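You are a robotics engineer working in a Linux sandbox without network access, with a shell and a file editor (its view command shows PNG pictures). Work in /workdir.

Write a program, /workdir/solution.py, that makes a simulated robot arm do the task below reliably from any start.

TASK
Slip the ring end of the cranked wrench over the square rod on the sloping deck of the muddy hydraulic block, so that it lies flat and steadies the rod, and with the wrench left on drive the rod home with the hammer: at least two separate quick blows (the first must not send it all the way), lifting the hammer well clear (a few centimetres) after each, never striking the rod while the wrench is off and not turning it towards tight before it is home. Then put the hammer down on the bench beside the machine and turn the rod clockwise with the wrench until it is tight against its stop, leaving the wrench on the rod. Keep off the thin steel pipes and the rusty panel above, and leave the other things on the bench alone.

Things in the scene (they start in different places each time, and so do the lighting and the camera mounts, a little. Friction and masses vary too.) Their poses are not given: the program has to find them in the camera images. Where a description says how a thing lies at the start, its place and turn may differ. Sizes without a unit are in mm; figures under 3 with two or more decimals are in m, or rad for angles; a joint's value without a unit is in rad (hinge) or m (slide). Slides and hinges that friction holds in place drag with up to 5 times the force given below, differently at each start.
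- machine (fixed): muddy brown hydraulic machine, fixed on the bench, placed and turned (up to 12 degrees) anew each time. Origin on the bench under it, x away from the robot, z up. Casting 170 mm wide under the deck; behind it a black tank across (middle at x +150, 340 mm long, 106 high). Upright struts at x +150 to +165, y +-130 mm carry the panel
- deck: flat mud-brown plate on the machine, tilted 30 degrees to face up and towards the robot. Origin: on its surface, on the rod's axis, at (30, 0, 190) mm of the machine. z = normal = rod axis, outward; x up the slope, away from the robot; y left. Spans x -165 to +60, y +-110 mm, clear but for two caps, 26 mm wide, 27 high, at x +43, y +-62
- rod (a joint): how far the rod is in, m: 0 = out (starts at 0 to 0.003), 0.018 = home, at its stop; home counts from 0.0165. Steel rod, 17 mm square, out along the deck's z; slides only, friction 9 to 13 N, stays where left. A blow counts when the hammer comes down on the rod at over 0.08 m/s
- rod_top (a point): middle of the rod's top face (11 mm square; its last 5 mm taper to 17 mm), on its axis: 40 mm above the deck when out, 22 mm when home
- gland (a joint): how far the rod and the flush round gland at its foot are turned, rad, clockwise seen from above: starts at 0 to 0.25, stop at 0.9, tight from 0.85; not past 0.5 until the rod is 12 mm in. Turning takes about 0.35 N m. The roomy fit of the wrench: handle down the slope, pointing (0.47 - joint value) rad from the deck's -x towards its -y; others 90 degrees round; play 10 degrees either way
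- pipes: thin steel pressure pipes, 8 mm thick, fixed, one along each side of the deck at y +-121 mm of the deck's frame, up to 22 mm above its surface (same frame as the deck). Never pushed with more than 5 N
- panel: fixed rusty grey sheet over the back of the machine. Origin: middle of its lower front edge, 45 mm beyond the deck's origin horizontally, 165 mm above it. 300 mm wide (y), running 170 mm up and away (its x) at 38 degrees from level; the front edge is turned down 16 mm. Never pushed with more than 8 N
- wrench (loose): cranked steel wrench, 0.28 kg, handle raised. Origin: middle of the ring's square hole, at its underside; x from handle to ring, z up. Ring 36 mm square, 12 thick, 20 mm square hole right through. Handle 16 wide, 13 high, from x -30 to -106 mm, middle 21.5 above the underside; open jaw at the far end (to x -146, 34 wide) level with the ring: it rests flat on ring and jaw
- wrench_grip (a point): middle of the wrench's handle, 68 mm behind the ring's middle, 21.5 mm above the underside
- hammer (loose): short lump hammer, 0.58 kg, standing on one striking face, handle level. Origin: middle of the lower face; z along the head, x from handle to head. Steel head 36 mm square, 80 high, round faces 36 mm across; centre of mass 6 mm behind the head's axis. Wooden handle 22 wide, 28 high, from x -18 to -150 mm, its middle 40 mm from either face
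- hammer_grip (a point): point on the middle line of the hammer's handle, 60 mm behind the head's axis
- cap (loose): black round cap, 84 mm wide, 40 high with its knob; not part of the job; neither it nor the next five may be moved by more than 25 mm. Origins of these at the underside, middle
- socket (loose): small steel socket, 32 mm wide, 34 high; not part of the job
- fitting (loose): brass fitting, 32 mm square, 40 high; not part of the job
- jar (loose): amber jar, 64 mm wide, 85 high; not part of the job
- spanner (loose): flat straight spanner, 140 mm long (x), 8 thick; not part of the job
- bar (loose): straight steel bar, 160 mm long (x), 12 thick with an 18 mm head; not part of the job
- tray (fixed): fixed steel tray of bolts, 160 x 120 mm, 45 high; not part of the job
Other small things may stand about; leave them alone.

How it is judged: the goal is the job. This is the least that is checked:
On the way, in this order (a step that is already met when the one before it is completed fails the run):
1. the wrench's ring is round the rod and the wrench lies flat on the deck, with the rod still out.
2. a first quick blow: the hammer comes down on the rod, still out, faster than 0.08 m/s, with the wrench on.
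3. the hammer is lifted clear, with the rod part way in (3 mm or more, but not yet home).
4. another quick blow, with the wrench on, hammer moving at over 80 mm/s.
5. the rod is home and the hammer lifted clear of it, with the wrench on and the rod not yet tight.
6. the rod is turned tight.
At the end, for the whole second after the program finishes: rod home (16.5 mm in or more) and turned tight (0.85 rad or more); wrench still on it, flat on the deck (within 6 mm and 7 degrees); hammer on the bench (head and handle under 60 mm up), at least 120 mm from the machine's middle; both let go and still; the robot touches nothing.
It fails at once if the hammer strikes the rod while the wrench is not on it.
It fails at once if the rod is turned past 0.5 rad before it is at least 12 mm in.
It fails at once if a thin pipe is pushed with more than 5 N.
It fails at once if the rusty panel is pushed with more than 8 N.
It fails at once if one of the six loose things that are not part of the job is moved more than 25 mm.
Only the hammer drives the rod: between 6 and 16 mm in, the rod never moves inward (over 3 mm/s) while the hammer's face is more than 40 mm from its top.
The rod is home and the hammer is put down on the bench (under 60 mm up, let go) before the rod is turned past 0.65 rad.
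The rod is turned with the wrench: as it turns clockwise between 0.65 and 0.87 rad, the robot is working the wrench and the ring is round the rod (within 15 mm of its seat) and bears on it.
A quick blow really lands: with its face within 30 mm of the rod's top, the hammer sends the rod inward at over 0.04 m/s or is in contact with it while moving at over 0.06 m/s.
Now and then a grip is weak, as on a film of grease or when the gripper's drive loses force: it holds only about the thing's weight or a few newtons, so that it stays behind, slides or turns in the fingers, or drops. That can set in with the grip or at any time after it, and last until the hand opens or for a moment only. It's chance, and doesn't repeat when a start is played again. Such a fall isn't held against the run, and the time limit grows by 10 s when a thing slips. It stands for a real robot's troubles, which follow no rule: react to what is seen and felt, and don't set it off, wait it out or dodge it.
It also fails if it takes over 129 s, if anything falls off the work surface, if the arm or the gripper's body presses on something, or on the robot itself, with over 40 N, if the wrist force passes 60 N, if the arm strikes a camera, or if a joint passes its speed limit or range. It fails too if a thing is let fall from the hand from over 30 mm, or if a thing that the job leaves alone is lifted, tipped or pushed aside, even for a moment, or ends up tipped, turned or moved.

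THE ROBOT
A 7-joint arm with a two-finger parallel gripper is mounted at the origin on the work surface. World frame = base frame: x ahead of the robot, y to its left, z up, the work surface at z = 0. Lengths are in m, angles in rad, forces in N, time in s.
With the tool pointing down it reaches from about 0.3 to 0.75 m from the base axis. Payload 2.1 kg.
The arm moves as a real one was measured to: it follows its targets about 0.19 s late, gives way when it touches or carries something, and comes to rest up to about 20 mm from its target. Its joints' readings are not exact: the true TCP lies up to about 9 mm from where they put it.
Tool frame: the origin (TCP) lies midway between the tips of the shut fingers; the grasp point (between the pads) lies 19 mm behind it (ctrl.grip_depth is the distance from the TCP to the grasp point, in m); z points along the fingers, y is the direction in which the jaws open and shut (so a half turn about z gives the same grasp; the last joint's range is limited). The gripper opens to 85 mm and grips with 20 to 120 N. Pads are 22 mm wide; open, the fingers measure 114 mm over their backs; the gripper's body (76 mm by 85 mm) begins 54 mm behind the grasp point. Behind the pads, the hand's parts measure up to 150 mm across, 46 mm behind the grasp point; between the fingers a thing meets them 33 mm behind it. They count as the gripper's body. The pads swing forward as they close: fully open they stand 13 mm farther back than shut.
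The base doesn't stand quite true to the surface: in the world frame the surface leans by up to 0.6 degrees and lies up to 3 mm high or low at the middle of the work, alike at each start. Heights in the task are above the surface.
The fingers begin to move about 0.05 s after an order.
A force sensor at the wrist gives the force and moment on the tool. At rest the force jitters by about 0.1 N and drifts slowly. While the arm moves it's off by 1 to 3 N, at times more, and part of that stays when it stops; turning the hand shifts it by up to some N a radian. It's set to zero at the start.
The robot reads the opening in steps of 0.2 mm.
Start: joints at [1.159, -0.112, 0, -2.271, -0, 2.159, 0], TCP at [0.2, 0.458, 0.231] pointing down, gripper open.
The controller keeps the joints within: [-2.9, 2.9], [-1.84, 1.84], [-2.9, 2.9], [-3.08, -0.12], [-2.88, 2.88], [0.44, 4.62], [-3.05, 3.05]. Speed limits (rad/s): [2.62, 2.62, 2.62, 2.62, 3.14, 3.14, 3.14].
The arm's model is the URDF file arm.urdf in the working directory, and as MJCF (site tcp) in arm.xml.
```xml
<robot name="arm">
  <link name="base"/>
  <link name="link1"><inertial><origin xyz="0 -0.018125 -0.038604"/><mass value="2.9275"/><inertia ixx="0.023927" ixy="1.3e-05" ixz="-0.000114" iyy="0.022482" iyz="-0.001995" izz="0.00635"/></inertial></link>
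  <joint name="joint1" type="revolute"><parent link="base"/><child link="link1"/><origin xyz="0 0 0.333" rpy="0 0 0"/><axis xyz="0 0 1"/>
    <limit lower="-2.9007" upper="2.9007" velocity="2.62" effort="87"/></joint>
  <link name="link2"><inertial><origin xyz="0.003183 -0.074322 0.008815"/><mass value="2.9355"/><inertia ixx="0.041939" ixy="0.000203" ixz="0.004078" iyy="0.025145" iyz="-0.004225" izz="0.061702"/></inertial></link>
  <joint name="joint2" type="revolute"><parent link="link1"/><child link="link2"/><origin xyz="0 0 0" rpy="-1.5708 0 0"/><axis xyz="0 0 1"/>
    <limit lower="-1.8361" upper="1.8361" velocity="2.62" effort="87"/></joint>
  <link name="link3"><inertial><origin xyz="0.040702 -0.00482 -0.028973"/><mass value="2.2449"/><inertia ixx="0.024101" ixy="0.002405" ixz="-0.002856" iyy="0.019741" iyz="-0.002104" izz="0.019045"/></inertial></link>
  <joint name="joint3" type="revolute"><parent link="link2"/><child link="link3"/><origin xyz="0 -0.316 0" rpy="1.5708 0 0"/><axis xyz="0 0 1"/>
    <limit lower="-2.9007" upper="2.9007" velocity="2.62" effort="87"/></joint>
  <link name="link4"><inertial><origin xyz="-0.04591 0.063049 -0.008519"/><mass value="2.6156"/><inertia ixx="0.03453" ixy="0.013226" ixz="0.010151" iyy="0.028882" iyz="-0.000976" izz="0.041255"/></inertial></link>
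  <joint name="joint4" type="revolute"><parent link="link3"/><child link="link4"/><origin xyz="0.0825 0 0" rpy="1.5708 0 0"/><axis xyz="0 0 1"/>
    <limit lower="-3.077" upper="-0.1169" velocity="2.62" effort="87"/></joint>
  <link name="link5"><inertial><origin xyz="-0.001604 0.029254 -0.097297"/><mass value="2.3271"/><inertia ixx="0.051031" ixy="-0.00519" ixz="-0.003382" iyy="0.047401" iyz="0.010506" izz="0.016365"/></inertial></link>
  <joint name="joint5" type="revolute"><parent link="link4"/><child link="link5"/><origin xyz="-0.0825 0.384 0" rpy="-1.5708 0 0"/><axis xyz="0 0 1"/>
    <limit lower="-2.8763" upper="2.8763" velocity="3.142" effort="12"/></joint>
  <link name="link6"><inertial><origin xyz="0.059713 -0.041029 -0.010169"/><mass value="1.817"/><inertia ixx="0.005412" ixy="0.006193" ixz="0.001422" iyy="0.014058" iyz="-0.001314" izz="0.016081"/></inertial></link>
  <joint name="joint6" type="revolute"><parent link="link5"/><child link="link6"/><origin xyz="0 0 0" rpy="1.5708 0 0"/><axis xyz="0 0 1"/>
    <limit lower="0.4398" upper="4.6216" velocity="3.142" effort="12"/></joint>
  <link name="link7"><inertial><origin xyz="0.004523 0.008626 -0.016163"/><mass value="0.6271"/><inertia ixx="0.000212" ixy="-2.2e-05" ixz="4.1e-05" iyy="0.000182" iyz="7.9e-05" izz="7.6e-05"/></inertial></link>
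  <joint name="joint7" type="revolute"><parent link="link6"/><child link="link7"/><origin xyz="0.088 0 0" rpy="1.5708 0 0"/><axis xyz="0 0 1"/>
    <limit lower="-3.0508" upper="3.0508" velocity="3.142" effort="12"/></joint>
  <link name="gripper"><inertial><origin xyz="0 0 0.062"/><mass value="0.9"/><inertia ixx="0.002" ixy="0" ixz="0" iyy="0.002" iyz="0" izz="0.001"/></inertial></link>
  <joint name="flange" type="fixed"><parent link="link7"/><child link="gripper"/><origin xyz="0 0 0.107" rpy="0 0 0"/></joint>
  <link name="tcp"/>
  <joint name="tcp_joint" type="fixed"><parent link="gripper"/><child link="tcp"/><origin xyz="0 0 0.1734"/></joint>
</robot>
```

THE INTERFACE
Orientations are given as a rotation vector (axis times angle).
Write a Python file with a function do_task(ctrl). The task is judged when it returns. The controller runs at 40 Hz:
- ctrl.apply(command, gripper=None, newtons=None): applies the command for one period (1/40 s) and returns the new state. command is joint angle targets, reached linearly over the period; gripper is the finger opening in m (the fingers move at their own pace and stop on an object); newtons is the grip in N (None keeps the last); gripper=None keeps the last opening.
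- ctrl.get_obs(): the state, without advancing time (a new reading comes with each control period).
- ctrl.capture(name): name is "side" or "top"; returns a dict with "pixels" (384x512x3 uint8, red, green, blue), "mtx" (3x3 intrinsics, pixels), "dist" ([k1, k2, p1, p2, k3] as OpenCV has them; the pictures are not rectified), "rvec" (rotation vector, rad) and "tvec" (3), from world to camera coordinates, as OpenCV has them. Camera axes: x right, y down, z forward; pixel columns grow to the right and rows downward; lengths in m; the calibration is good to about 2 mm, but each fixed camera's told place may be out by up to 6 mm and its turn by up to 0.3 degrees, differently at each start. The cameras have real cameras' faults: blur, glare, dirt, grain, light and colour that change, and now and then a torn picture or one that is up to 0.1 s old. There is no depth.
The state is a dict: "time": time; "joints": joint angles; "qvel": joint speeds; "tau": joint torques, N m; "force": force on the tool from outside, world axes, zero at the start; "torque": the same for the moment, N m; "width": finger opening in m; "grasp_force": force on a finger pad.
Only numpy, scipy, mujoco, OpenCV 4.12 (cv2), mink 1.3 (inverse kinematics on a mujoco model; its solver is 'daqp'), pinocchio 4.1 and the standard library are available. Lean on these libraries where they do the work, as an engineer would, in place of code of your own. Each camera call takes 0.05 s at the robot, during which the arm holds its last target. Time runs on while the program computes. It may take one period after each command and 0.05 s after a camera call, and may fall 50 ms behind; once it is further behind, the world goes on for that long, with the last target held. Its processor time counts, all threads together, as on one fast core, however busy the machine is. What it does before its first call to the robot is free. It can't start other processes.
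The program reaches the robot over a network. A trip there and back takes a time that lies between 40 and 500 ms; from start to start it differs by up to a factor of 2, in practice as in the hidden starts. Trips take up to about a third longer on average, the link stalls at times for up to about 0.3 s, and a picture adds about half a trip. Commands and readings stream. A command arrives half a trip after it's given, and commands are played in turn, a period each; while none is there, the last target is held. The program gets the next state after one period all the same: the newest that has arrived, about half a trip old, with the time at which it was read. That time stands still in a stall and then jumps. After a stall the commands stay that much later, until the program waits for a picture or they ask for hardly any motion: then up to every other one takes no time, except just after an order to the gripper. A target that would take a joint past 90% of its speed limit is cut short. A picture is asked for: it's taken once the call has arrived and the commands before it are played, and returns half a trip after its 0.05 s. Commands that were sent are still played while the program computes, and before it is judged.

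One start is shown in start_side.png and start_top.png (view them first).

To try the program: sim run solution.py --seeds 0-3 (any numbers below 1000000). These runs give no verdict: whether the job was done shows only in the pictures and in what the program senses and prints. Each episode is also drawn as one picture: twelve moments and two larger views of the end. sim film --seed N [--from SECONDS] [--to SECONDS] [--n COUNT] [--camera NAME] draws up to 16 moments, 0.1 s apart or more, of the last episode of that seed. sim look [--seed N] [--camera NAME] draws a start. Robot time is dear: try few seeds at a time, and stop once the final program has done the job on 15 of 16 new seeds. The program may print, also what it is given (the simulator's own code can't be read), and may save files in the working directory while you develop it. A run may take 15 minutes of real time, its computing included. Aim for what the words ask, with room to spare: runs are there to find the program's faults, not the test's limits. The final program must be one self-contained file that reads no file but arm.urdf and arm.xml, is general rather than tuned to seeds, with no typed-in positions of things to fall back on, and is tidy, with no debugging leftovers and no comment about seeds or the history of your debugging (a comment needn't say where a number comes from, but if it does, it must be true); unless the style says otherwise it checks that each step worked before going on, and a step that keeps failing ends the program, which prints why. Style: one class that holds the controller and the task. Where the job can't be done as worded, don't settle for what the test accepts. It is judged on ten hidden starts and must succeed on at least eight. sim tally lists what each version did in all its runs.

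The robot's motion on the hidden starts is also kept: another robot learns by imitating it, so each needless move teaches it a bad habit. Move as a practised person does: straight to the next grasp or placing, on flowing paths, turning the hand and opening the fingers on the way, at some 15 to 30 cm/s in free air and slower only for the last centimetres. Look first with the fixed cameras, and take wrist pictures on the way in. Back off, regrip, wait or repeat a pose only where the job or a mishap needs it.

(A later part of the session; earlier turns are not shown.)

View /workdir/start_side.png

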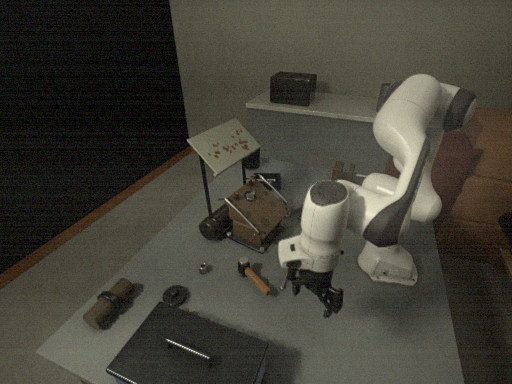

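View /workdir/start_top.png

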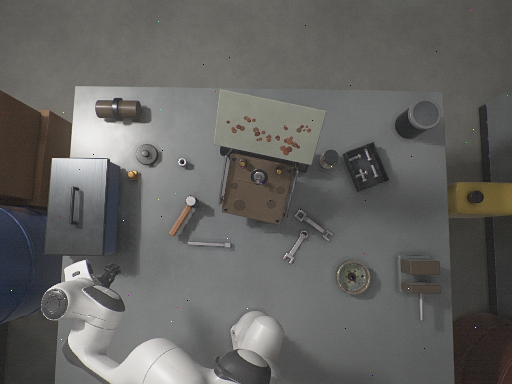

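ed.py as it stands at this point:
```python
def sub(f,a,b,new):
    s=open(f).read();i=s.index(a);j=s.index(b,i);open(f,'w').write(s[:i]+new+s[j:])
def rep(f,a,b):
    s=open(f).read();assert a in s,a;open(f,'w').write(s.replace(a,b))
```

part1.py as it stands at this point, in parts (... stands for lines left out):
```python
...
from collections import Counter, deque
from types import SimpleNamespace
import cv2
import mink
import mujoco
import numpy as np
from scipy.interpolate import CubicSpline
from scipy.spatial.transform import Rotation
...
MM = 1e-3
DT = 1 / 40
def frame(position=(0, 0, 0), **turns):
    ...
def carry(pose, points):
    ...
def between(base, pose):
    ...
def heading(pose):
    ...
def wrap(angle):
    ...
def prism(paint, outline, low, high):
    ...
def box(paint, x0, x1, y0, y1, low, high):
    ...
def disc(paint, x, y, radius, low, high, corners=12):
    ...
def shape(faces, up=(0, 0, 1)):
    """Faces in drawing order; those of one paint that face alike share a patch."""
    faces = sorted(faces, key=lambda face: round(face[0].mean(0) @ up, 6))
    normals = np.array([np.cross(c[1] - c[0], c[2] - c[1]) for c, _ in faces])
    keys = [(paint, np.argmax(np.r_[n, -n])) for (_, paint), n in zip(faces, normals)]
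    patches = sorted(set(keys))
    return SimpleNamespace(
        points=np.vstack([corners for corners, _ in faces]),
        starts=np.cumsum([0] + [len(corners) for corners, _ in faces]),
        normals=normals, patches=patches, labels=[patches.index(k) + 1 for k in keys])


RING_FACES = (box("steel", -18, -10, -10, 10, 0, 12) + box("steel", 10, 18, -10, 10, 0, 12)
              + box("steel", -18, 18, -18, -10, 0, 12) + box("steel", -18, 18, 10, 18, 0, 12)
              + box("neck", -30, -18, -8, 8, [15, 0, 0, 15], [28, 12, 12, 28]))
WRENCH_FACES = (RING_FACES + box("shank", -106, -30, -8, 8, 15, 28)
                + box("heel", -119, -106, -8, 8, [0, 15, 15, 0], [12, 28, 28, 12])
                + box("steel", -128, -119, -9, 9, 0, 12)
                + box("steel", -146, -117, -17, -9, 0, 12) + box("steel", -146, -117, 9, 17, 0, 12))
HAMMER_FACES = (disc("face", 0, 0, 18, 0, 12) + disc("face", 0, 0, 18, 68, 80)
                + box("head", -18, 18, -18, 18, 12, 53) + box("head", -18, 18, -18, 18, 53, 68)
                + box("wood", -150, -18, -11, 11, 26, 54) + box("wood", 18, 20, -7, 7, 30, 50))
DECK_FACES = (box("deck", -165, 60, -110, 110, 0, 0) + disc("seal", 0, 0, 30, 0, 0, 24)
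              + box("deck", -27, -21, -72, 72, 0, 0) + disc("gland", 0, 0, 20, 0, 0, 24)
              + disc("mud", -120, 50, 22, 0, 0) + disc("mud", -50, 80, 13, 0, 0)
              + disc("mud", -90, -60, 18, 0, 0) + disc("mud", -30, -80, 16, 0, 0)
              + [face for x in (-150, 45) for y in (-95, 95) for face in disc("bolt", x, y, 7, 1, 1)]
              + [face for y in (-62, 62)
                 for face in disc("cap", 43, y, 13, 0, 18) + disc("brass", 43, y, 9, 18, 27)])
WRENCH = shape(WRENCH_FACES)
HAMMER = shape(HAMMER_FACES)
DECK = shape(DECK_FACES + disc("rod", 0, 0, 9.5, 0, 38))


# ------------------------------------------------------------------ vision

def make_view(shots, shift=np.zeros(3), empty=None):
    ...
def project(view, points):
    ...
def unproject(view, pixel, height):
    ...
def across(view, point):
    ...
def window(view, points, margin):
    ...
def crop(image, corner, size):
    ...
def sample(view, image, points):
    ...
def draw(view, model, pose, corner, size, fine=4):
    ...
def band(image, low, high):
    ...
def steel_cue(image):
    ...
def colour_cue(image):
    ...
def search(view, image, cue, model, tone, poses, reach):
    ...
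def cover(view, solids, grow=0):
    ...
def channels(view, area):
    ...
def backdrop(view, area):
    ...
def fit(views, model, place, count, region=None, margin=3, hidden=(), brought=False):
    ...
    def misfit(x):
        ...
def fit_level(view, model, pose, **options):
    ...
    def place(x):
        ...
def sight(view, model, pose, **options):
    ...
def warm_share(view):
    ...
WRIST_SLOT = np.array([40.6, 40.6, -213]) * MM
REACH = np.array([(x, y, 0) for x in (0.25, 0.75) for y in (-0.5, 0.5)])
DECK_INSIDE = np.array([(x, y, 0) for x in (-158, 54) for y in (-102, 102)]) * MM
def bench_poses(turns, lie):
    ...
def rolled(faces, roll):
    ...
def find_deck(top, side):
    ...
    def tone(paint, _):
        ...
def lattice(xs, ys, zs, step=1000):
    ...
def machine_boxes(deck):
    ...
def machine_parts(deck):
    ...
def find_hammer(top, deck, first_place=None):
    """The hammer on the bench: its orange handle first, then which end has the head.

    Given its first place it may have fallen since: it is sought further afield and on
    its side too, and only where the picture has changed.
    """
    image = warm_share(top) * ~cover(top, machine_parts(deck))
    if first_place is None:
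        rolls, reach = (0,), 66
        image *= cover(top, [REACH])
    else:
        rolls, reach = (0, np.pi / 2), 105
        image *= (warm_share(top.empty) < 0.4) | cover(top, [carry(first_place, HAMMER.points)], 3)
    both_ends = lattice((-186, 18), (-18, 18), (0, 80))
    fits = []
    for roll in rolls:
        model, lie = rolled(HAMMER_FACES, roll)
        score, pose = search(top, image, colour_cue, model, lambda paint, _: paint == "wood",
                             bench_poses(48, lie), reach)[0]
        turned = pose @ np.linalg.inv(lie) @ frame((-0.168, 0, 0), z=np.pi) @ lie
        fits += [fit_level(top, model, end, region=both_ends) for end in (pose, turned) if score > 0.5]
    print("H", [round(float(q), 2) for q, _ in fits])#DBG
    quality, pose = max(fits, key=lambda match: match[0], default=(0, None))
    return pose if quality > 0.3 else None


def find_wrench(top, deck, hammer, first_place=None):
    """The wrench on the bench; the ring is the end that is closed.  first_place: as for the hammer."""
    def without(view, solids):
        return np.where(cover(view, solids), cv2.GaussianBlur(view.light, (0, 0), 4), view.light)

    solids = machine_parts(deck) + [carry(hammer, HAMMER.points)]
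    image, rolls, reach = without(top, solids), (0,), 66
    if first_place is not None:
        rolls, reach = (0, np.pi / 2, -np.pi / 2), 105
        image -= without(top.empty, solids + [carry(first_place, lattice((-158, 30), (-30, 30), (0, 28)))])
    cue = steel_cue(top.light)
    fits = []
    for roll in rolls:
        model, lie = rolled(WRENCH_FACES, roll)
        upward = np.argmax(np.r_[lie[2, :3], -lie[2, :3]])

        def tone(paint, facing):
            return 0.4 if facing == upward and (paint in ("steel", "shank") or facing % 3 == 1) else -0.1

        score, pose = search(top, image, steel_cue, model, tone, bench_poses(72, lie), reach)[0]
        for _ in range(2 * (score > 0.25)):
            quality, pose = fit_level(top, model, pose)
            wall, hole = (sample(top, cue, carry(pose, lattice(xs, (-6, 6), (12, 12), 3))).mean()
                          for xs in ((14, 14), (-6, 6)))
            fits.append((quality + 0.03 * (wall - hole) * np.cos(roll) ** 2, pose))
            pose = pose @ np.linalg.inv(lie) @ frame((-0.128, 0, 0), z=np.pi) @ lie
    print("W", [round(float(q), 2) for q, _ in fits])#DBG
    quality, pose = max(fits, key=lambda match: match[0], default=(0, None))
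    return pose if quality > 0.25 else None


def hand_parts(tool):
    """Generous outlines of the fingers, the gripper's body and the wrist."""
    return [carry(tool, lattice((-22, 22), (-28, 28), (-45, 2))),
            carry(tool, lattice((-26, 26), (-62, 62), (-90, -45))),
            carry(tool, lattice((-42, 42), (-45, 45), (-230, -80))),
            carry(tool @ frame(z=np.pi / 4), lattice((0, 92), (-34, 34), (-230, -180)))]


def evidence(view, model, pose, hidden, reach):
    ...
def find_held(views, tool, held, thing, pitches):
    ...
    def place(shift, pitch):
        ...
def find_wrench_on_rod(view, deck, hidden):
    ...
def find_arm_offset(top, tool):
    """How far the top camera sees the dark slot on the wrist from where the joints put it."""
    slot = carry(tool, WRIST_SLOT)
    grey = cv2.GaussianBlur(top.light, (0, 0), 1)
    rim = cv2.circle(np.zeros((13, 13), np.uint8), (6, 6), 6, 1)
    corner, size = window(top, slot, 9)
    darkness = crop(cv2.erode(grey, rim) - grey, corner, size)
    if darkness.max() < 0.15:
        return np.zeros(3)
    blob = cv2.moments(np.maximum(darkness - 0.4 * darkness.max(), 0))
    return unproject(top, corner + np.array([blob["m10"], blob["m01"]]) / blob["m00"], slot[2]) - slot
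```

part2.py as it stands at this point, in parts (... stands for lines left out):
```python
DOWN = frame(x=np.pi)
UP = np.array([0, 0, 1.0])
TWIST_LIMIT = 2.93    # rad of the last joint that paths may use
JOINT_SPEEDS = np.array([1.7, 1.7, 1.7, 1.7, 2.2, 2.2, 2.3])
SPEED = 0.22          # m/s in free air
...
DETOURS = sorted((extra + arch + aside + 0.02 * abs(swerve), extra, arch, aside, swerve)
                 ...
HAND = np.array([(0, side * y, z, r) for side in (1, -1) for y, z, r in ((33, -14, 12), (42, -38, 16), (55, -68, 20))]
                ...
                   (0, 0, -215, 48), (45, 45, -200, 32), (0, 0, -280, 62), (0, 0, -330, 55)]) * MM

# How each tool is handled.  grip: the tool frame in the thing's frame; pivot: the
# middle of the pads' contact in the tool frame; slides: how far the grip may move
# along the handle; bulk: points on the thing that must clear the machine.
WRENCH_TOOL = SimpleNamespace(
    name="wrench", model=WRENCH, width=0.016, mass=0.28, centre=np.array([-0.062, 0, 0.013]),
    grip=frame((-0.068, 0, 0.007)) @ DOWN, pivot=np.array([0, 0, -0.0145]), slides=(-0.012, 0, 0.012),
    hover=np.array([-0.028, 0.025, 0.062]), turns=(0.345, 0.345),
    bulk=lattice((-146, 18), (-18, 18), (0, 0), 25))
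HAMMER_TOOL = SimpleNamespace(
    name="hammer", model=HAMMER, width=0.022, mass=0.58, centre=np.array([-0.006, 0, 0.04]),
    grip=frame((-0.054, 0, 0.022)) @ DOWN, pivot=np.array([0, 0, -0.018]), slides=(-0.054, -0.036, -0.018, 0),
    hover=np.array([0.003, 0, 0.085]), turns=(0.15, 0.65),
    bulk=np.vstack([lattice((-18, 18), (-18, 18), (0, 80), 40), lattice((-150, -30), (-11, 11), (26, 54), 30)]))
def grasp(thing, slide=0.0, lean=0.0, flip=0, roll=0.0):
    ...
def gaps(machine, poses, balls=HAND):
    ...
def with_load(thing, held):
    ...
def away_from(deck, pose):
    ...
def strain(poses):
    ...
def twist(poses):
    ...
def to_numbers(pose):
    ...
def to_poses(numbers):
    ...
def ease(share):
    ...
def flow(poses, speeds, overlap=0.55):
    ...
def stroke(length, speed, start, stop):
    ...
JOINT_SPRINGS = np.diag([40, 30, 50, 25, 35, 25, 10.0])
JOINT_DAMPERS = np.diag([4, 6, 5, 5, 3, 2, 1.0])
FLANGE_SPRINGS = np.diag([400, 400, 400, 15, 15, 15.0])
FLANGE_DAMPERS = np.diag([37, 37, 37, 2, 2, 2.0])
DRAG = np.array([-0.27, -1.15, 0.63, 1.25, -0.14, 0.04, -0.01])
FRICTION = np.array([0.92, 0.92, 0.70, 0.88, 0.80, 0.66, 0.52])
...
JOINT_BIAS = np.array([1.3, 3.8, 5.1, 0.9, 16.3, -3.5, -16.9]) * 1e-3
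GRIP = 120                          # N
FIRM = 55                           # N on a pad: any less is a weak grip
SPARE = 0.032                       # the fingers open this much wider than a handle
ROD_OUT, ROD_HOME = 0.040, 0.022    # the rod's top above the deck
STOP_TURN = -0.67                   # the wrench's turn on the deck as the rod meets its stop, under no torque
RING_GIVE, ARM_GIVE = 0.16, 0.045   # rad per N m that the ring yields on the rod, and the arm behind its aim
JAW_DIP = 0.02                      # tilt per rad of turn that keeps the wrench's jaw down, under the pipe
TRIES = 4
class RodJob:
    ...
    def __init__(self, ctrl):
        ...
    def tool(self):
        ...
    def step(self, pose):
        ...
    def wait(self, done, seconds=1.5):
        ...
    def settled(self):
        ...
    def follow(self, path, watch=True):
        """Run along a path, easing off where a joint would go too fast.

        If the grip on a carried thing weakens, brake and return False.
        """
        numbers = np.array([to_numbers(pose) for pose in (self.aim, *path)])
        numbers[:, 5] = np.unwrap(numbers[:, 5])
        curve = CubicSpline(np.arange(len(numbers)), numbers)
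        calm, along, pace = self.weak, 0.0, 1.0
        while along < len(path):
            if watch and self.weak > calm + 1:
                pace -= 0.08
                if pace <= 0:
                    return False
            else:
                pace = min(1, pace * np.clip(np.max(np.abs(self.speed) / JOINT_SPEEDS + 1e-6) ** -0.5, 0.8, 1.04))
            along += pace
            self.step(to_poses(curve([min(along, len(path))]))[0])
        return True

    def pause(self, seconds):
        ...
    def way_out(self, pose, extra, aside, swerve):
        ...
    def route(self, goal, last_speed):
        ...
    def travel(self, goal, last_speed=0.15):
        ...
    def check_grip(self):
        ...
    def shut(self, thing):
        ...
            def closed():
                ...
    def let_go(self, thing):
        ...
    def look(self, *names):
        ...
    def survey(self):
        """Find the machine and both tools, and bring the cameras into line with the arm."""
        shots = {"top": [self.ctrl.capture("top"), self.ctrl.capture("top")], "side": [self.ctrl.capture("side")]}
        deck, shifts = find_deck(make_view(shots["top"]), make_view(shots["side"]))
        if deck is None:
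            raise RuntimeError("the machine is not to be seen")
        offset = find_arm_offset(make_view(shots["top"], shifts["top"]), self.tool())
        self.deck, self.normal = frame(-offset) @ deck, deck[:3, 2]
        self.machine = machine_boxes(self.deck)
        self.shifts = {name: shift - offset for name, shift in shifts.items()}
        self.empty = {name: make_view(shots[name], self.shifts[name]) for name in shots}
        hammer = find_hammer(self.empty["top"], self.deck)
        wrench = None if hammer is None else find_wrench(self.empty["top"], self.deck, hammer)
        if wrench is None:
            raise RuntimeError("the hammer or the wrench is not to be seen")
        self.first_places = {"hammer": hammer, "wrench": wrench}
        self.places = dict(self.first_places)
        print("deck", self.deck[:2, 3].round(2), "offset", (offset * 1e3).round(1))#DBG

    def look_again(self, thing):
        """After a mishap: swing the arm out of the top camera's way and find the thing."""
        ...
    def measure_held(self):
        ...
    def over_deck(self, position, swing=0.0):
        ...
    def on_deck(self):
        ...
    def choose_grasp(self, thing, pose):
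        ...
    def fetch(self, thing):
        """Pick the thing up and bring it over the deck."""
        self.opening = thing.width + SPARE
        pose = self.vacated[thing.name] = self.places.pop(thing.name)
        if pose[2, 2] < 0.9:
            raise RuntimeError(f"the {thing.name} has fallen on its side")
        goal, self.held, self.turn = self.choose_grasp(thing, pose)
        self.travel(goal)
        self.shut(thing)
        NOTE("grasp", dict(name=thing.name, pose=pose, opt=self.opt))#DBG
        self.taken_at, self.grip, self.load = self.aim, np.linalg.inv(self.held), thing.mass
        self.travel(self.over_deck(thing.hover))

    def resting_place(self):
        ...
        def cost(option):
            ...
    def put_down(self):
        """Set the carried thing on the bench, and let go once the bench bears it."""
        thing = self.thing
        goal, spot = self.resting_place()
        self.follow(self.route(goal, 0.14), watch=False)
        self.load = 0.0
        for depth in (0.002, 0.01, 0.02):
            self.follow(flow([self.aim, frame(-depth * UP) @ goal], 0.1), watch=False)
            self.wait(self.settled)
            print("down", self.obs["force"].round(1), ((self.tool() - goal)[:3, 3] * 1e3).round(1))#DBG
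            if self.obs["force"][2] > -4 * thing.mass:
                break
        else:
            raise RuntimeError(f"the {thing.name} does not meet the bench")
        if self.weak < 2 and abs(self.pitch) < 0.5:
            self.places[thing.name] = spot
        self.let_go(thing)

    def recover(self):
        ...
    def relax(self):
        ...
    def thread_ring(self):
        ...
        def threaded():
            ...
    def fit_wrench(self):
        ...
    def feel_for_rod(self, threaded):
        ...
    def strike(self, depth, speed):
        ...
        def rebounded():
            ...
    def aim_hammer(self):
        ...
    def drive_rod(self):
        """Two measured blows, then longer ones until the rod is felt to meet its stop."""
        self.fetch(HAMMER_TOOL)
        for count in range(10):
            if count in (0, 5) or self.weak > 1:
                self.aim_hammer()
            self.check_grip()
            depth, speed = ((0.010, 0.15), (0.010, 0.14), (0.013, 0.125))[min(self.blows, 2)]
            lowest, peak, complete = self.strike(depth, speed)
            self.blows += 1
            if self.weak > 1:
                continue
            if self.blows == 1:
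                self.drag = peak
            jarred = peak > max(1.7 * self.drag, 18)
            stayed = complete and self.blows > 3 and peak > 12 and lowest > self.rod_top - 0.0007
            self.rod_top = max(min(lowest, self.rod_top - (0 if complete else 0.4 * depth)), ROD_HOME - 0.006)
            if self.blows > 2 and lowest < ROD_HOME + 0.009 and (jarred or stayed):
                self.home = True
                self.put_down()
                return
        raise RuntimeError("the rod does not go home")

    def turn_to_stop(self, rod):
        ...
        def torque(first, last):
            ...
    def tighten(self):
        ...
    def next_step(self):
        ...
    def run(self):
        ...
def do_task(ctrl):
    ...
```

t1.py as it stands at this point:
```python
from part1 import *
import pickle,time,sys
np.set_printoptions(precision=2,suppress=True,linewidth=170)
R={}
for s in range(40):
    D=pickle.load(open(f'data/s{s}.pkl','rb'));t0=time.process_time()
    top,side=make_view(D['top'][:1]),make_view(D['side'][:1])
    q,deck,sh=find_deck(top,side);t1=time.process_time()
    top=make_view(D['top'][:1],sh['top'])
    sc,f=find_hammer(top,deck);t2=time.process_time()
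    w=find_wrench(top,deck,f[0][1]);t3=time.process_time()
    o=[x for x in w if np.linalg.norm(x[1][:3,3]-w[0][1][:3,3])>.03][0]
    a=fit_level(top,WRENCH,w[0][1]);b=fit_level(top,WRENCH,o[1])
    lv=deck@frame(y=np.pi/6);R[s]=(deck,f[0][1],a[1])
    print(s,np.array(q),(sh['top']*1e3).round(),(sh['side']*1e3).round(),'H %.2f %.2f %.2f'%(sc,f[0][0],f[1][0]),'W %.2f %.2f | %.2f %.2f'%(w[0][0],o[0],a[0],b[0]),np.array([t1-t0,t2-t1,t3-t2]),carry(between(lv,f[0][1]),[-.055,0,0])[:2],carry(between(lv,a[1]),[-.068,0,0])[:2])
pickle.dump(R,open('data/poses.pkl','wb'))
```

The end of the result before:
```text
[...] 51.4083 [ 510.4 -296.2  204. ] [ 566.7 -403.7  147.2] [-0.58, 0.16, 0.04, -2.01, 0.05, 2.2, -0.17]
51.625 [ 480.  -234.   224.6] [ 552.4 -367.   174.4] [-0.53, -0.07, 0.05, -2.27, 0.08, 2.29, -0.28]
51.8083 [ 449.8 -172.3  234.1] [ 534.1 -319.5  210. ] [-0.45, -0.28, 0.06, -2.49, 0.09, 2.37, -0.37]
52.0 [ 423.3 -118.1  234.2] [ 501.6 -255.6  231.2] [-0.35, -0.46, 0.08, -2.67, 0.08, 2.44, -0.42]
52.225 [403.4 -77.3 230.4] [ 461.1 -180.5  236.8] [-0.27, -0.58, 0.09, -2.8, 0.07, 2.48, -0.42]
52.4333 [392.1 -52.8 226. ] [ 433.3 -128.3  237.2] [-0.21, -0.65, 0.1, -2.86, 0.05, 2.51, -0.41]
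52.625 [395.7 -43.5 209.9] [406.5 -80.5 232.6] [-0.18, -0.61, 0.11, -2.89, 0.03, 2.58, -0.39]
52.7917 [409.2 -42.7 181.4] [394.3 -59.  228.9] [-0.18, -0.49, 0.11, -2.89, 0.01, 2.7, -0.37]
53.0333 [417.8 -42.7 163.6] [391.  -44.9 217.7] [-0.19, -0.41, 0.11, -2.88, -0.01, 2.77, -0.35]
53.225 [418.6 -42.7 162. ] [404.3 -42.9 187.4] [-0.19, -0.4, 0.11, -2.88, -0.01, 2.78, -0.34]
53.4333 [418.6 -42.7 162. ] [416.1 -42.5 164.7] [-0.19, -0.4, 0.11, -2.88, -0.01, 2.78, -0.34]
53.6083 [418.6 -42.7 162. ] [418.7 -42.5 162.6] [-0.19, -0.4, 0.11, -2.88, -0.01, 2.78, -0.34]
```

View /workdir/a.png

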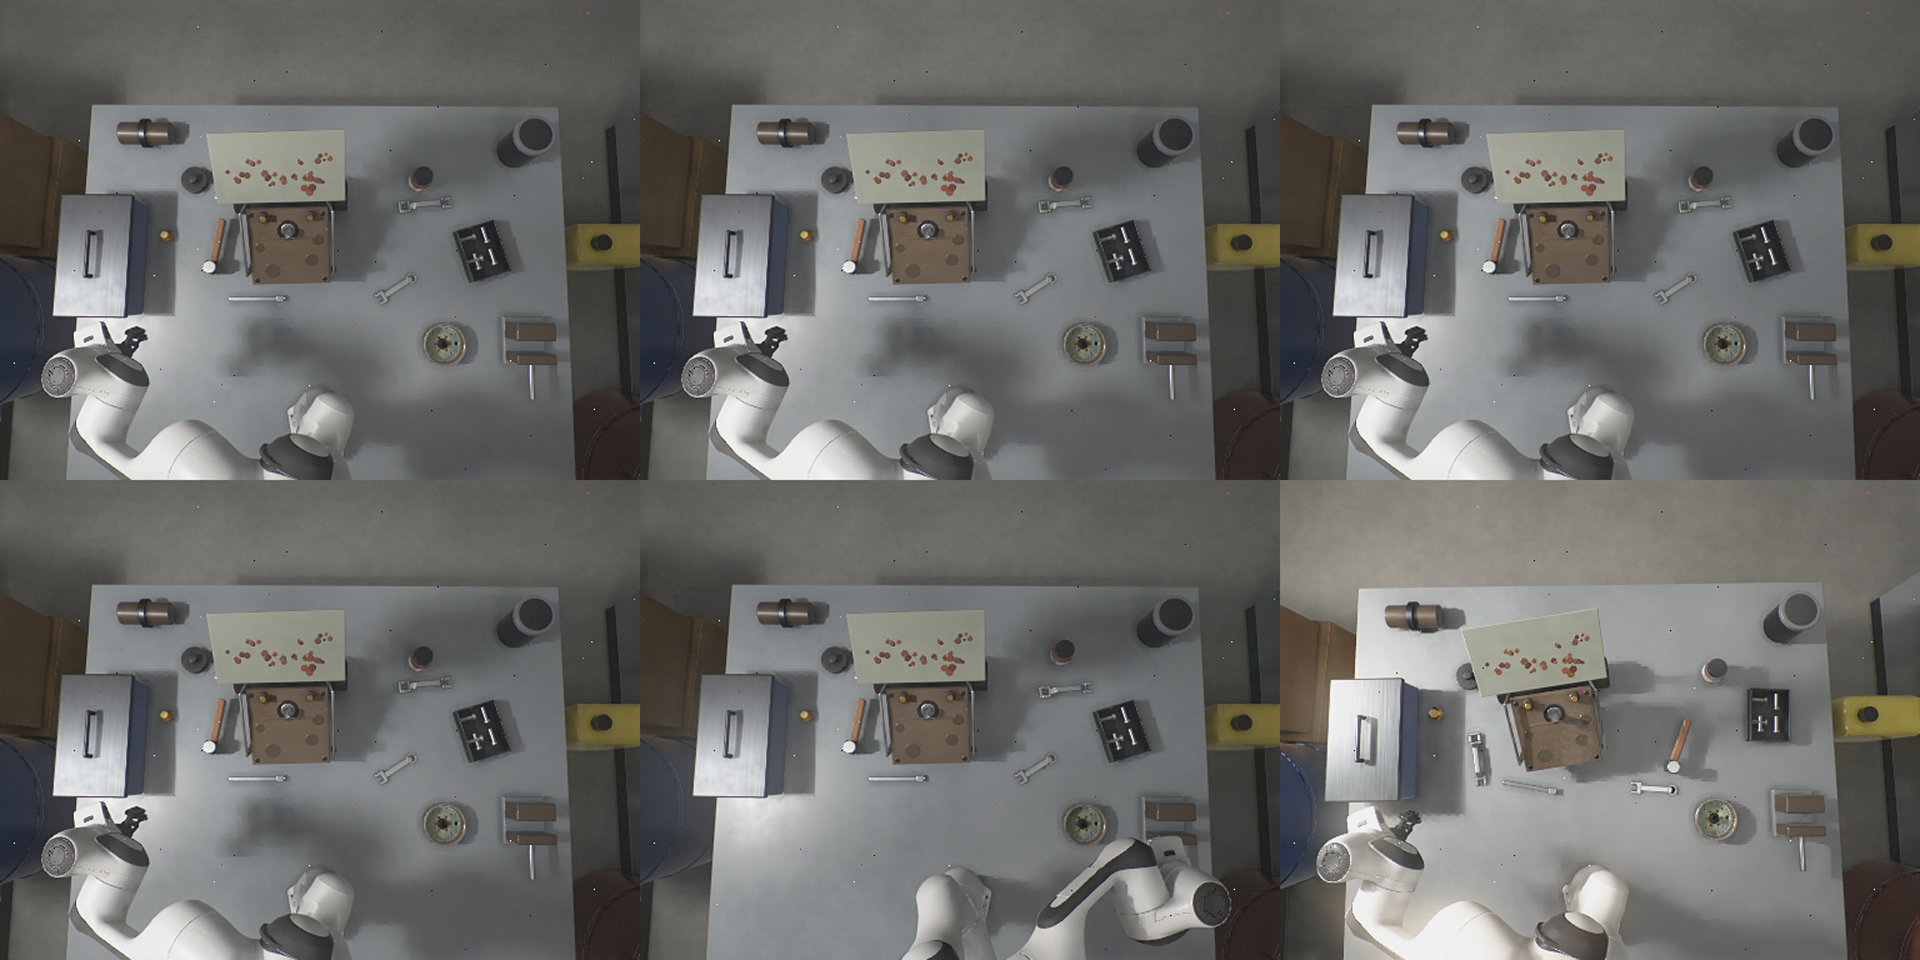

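```bash
cd /workdir; python - <<'E'
from ed import *
f='part1.py'
rep(f,"WRENCH = shape(","""JAR = shape(disc("amber", 0, 0, 32, 0, 14) + disc("label", 0, 0, 32, 14, 48)
            + disc("amber", 0, 0, 32, 48, 70) + disc("lid", 0, 0, 28, 70, 85))
WRENCH = shape(""")
rep(f,"def hand_parts",'''def find_jar(top, deck, hammer):
    """The jar, the one loose thing tall enough to meet the gripper's knuckles: a dark lid over amber."""
    free = ~cover(top, machine_parts(deck) + [carry(hammer, HAMMER.points)])
    dark = np.clip(cv2.GaussianBlur(top.light, (0, 0), 12) - top.light, -0.1, 0.25)
    image = np.dstack([warm_share(top), 3 * dark]) * free[..., None]
    tones = {"amber": (1, 0), "label": (0.6, -0.2), "lid": (0, 0.7)}
    poses = [frame(point) for point in lattice((380, 740), (-440, 440), (0, 0), 120)]
    found = search(top, image, lambda picture: band(picture, 0.8, 5), JAR, lambda paint, _: tones[paint], poses, 17)
    print("J %.2f %.2f" % (found[0][0], [s for s, p in found if np.linalg.norm((p - found[0][1])[:3, 3]) > .05][0]), found[0][1][:2, 3].round(2))#DBG
    score, pose = found[0]
    return pose if score > 0.4 else None


def hand_parts''')
sub(f,"        score, pose = search(top, image, steel_cue, model",'    print("W"','''        found = search(top, image, steel_cue, model, tone, bench_poses(72, lie), reach)
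        for _ in range(3):
            pose = tried = found[0][1]
            for _ in ("one way round", "the other"):
                quality, pose = fit_level(top, model, pose)
                wall, hole = (sample(top, cue, carry(pose, lattice(xs, (-6, 6), (12, 12), 3))).mean()
                              for xs in ((14, 14), (-6, 6)))
                fits.append((quality + 0.03 * (wall - hole) * np.cos(roll) ** 2, pose))
                pose = pose @ np.linalg.inv(lie) @ frame((-0.128, 0, 0), z=np.pi) @ lie
            found = [match for match in found if np.linalg.norm((match[1] - tried)[:3] @ (-0.064, 0, 0, 1)) > 0.03]
            if roll or not found or max(quality for quality, _ in fits) > 0.4:
                break
''')
rep(f,"pose if quality > 0.25","pose if quality > 0.3")
rep(f,"    if darkness.max() < 0.15:","    print('D %.2f' % darkness.max())#DBG\n    if darkness.max() < 0.08:")
f='part2.py'
rep(f,"        self.places = dict(self.first_places)\n","""        self.places = dict(self.first_places)
        jar = find_jar(self.empty["top"], self.deck, hammer)
        if jar is not None:
            self.machine += [(jar @ frame(z=turn * np.pi / 3), ((-30, 30), (-15, 15), (0, 85))) for turn in range(3)]
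""")
rep(f,"slides=(-0.012, 0, 0.012)","slides=(-0.022, -0.011, 0, 0.011, 0.022)")
rep(f,"pace -= 0.08","pace -= 0.08 if along > 20 else 0.4")
rep(f,"        goal, spot = self.resting_place()\n","        goal, spot = self.resting_place()\n        barely_lifted = np.linalg.norm((self.aim - self.taken_at)[:3, 3]) < 0.025\n")
rep(f,"if self.weak < 2 and abs(self.pitch) < 0.5:","if barely_lifted or (self.weak < 2 and abs(self.pitch) < 0.5):")
rep(f,"TRIES = 4","TRIES = 5");rep(f,"((0.010, 0.15), (0.010, 0.14)","((0.009, 0.15), (0.011, 0.14)")
sub(f,"        pose = self.vacated[thing.name] = self.places.pop","        self.travel(goal)",'''        pose = self.places[thing.name]
        if pose[2, 2] < 0.9:
            raise RuntimeError(f"the {thing.name} has fallen on its side")
        goal, self.held, self.turn = self.choose_grasp(thing, pose)
        self.vacated[thing.name] = self.places.pop(thing.name)
''')
E
cat > t13.py <<'E'
exec(open('part1.py').read()+open('part2.py').read())
import pickle,builtins,time
np.set_printoptions(precision=3,suppress=True,linewidth=170)
print=lambda *a:builtins.print(*a,end=' | ');NOTE=lambda *a:0
class C:
    def get_obs(s): return dict(joints=np.array([1.159,-.1091,0,-2.2716,0,2.1592,0]),width=.085)
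    def capture(s,n): return s.S[n].pop(0)
ims=[]
for s in [*range(40),*range(100,116)]:
    c=C()
    if s<100: c.S=pickle.load(open(f'data/s{s}.pkl','rb'))
    else: L=pickle.load(open(f'data/F/r{s}.pkl','rb'));c.S={k:[x[2] for x in L['shots'] if x[0]==k] for k in('top','side')}
    j=RodJob(c);print(s);j.survey();v=j.empty['top']
    for T in (WRENCH_TOOL,HAMMER_TOOL):
        if gaps(j.machine[8:] or j.machine,j.places[T.name]@T.grip)[0]<.03: j.choose_grasp(T,j.places[T.name])
    builtins.print()
    p=project(v,carry(j.machine[-1][0],(0,0,.085)))[0];im=cv2.resize(cv2.getRectSubPix(v.rgb,(40,40),tuple(p)),None,fx=4,fy=4,interpolation=cv2.INTER_CUBIC)[...,::-1].clip(0,255).astype(np.uint8).copy();cv2.circle(im,(80,80),30,(0,255,0));cv2.putText(im,str(s),(2,14),0,.5,(0,255,255));ims.append(im)
cv2.imwrite('a.png',np.vstack([np.hstack(ims[i:i+8]) for i in range(0,56,8)]))
E
OMP_NUM_THREADS=1 python t13.py | sed 's/deck.*offset//'
```

View /workdir/a.png

```text
0 | D 0.35 | H [0.73, 0.55] | W [0.61, 0.46] | J 0.77 0.35 [ 0.74 -0.25] |  [ 2.6  3.1 -0. ] | 
1 | D 0.63 | H [0.71, 0.57] | W [0.76, 0.66] | J 0.90 0.34 [ 0.68 -0.33] |  [-4.2  6.3  0. ] | 
2 | D 0.31 | H [0.75, 0.62] | W [0.5, 0.43] | J 0.89 0.45 [ 0.7  -0.35] |  [7.4 2.5 0. ] | 
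3 | D 0.27 | H [0.37, 0.78] | W [0.6, 0.42] | J 0.90 0.34 [ 0.68 -0.37] |  [ 2.3 -3.7  0. ] | 
4 | D 0.27 | H [0.61, 0.52] | W [0.44, 0.37] | J 0.87 0.32 [ 0.71 -0.34] |  [1.2 0.9 0. ] | 
5 | D 0.45 | H [0.74, 0.85] | W [0.68, 0.55] | J 0.87 0.38 [ 0.71 -0.38] |  [1.6 0.3 0. ] | 
6 | D 0.37 | H [0.87, 0.67] | W [0.64, 0.55] | J 0.95 0.36 [ 0.74 -0.35] |  [-2.2 -1.6  0. ] | 
7 | D 0.38 | H [0.37, 0.71] | W [0.5, 0.38] | J 0.93 0.33 [ 0.67 -0.2 ] |  [-1.  -1.4  0. ] | 
8 | D 0.35 | H [0.64, 0.83] | W [0.72, 0.34] | J 0.95 0.31 [ 0.68 -0.33] |  [ 0.8 -3.7  0. ] | 
9 | D 0.25 | H [0.64, 0.78] | W [0.75, 0.51] | J 0.87 0.36 [ 0.7 -0.3] |  [3.  7.6 0. ] | 
10 | D 0.38 | H [0.38, 0.53] | W [0.76, 0.65] | J 0.93 0.33 [ 0.67 -0.31] |  [3.1 2.5 0. ] | 
11 | D 0.10 | H [0.79, 0.93] | W [0.65, 0.47] | J 0.79 0.33 [ 0.66 -0.32] |  [-2.   0.4  0. ] | 
12 | D 0.68 | H [0.75, 0.56] | W [0.74, 0.61] | J 0.88 0.35 [ 0.74 -0.29] |  [3.1 3.9 0. ] | 
13 | D 0.47 | H [0.77, 0.59] | W [0.66, 0.55] | J 0.83 0.34 [ 0.74 -0.4 ] |  [-0.9  2.6  0. ] | 
14 | D 0.45 | H [0.89, 0.72] | W [0.82, 0.62] | J 0.89 0.38 [ 0.65 -0.35] |  [-3.4  4.4  0. ] | 
15 | D 0.62 | H [0.65, 0.88] | W [0.87, 0.73] | J 0.84 0.31 [ 0.74 -0.3 ] |  [-3.3  3.4  0. ] | 
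16 | D 0.59 | H [0.82, 0.7] | W [0.58, 0.38] | J 0.81 0.38 [ 0.66 -0.32] |  [ 1.8 -3.3  0. ] | 
17 | D 0.41 | H [0.84, 0.67] | W [0.49, 0.39] | J 0.89 0.37 [ 0.66 -0.35] |  [-2.6  3.8  0. ] | 
18 | D 0.22 | H [0.74, 0.89] | W [0.69, 0.34] | J 0.92 0.38 [ 0.69 -0.36] |  [0.1 3.  0. ] | 
19 | D 0.39 | H [0.74, 0.87] | W [0.8, 0.7] | J 0.36 0.30 [0.57 0.46] |  [3.5 1.2 0. ] | grasp [0.  0.  0.  0.3] 0.027 0.0 -2.47 | 
20 | D 0.41 | H [0.67, 0.89] | W [0.79, 0.63] | J 0.87 0.33 [ 0.71 -0.37] |  [ 2.3 -2.6  0. ] | 
21 | D 0.27 | H [0.88, 0.74] | W [0.82, 0.69] | J 0.99 0.46 [ 0.68 -0.27] |  [-1.4  5.8  0. ] | 
22 | D 0.36 | H [0.88, 0.68] | W [0.62, 0.46] | J 0.83 0.34 [ 0.72 -0.33] |  [-1.1 -0.8  0. ] | 
23 | D 0.32 | H [0.74, 0.32] | W [0.71, 0.62] | J 0.95 0.38 [ 0.64 -0.35] |  [ 2.9 -0.5  0. ] | 
24 | D 0.41 | H [0.48, 0.68] | W [0.7, 0.45] | J 0.92 0.34 [ 0.73 -0.3 ] |  [-2.8  4.   0. ] | 
25 | D 0.60 | H [0.78, 0.59] | W [0.6, 0.37] | J 0.92 0.36 [ 0.69 -0.32] |  [-4.2 -2.5  0. ] | 
26 | D 0.31 | H [0.91, 0.76] | W [0.84, 0.66] | J 0.97 0.42 [ 0.72 -0.26] |  [-0.6  2.2  0. ] | 
27 | D 0.36 | H [0.81, 0.44] | W [0.64, 0.73] | J 0.83 0.34 [ 0.67 -0.35] |  [ 0.6 -3.1  0. ] | 
28 | D 0.35 | H [0.56, 0.75] | W [0.82, 0.7] | J 0.80 0.39 [ 0.72 -0.3 ] |  [-4.5  4.5  0. ] | 
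29 | D 0.39 | H [0.83, 0.66] | W [0.79, 0.62] | J 0.68 0.43 [ 0.69 -0.33] |  [-2.5  0.4  0. ] | 
30 | D 0.62 | H [0.79, 0.9] | W [0.77, 0.39] | J 0.83 0.32 [ 0.68 -0.31] |  [-1.3 -3.8  0. ] | 
31 | D 0.16 | H [0.43, 0.68] | W [0.58, 0.43] | J 0.87 0.36 [ 0.7  -0.34] |  [ 3.3 -2.   0. ] | 
32 | D 0.29 | H [0.76, 0.84] | W [0.76, 0.62] | J 0.77 0.31 [ 0.74 -0.35] |  [-0.7  8.8  0. ] | 
33 | D 0.41 | H [0.84, 0.43] | W [0.62, 0.52] | J 0.81 0.42 [ 0.7  -0.36] |  [-1.9  4.  -0. ] | 
34 | D 0.37 | H [0.92, 0.71] | W [0.53, 0.29] | J 0.87 0.33 [ 0.69 -0.35] |  [-2.6 -5.4  0. ] | 
35 | D 0.30 | H [0.79, 0.91] | W [0.68, 0.29] | J 0.96 0.40 [ 0.72 -0.31] |  [-5.4  4.1  0. ] | 
36 | D 0.31 | H [0.7, 0.69] | W [0.56, 0.36] | J 0.83 0.40 [ 0.68 -0.33] |  [-1.5 -2.1  0. ] | 
37 | D 0.28 | H [0.54, 0.49] | W [0.72, 0.65] | J 0.92 0.40 [ 0.64 -0.34] |  [ 2.8 -1.4  0. ] | 
38 | D 0.53 | H [0.84, 0.77] | W [0.76, 0.62] | J 0.52 0.35 [ 0.69 -0.31] |  [-0.9  1.8  0. ] | 
39 | D 0.35 | H [0.69, 0.9] | W [0.79, 0.51] | J 0.32 0.30 [0.59 0.5 ] |  [ 0.7 -1.9  0. ] | 
100 | D 0.37 | H [0.68, 0.87] | W [0.61, 0.5] | J 0.78 0.34 [ 0.72 -0.33] |  [ 1.7 -4.3  0. ] | 
101 | D 0.35 | H [0.75, 0.53] | W [0.14, 0.13, 0.65, 0.41] | J 0.86 0.39 [ 0.7 -0.3] |  [ 1.4 -3.3  0. ] | grasp [ 0.022 -0.36   0.    -0.3  ] -0.002 0.0 -0.67 | 
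Traceback (most recent call last):
  File "/workdir/t13.py", line 15, in <module>
    if gaps(j.machine[8:] or j.machine,j.places[T.name]@T.grip)[0]<.03: j.choose_grasp(T,j.places[T.name])
                                                                        ~~~~~~~~~~~~~~^^^^^^^^^^^^^^^^^^^^
  File "<string>", line 935, in choose_grasp
RuntimeError: the wrench lies too near the machine to be gripped
```

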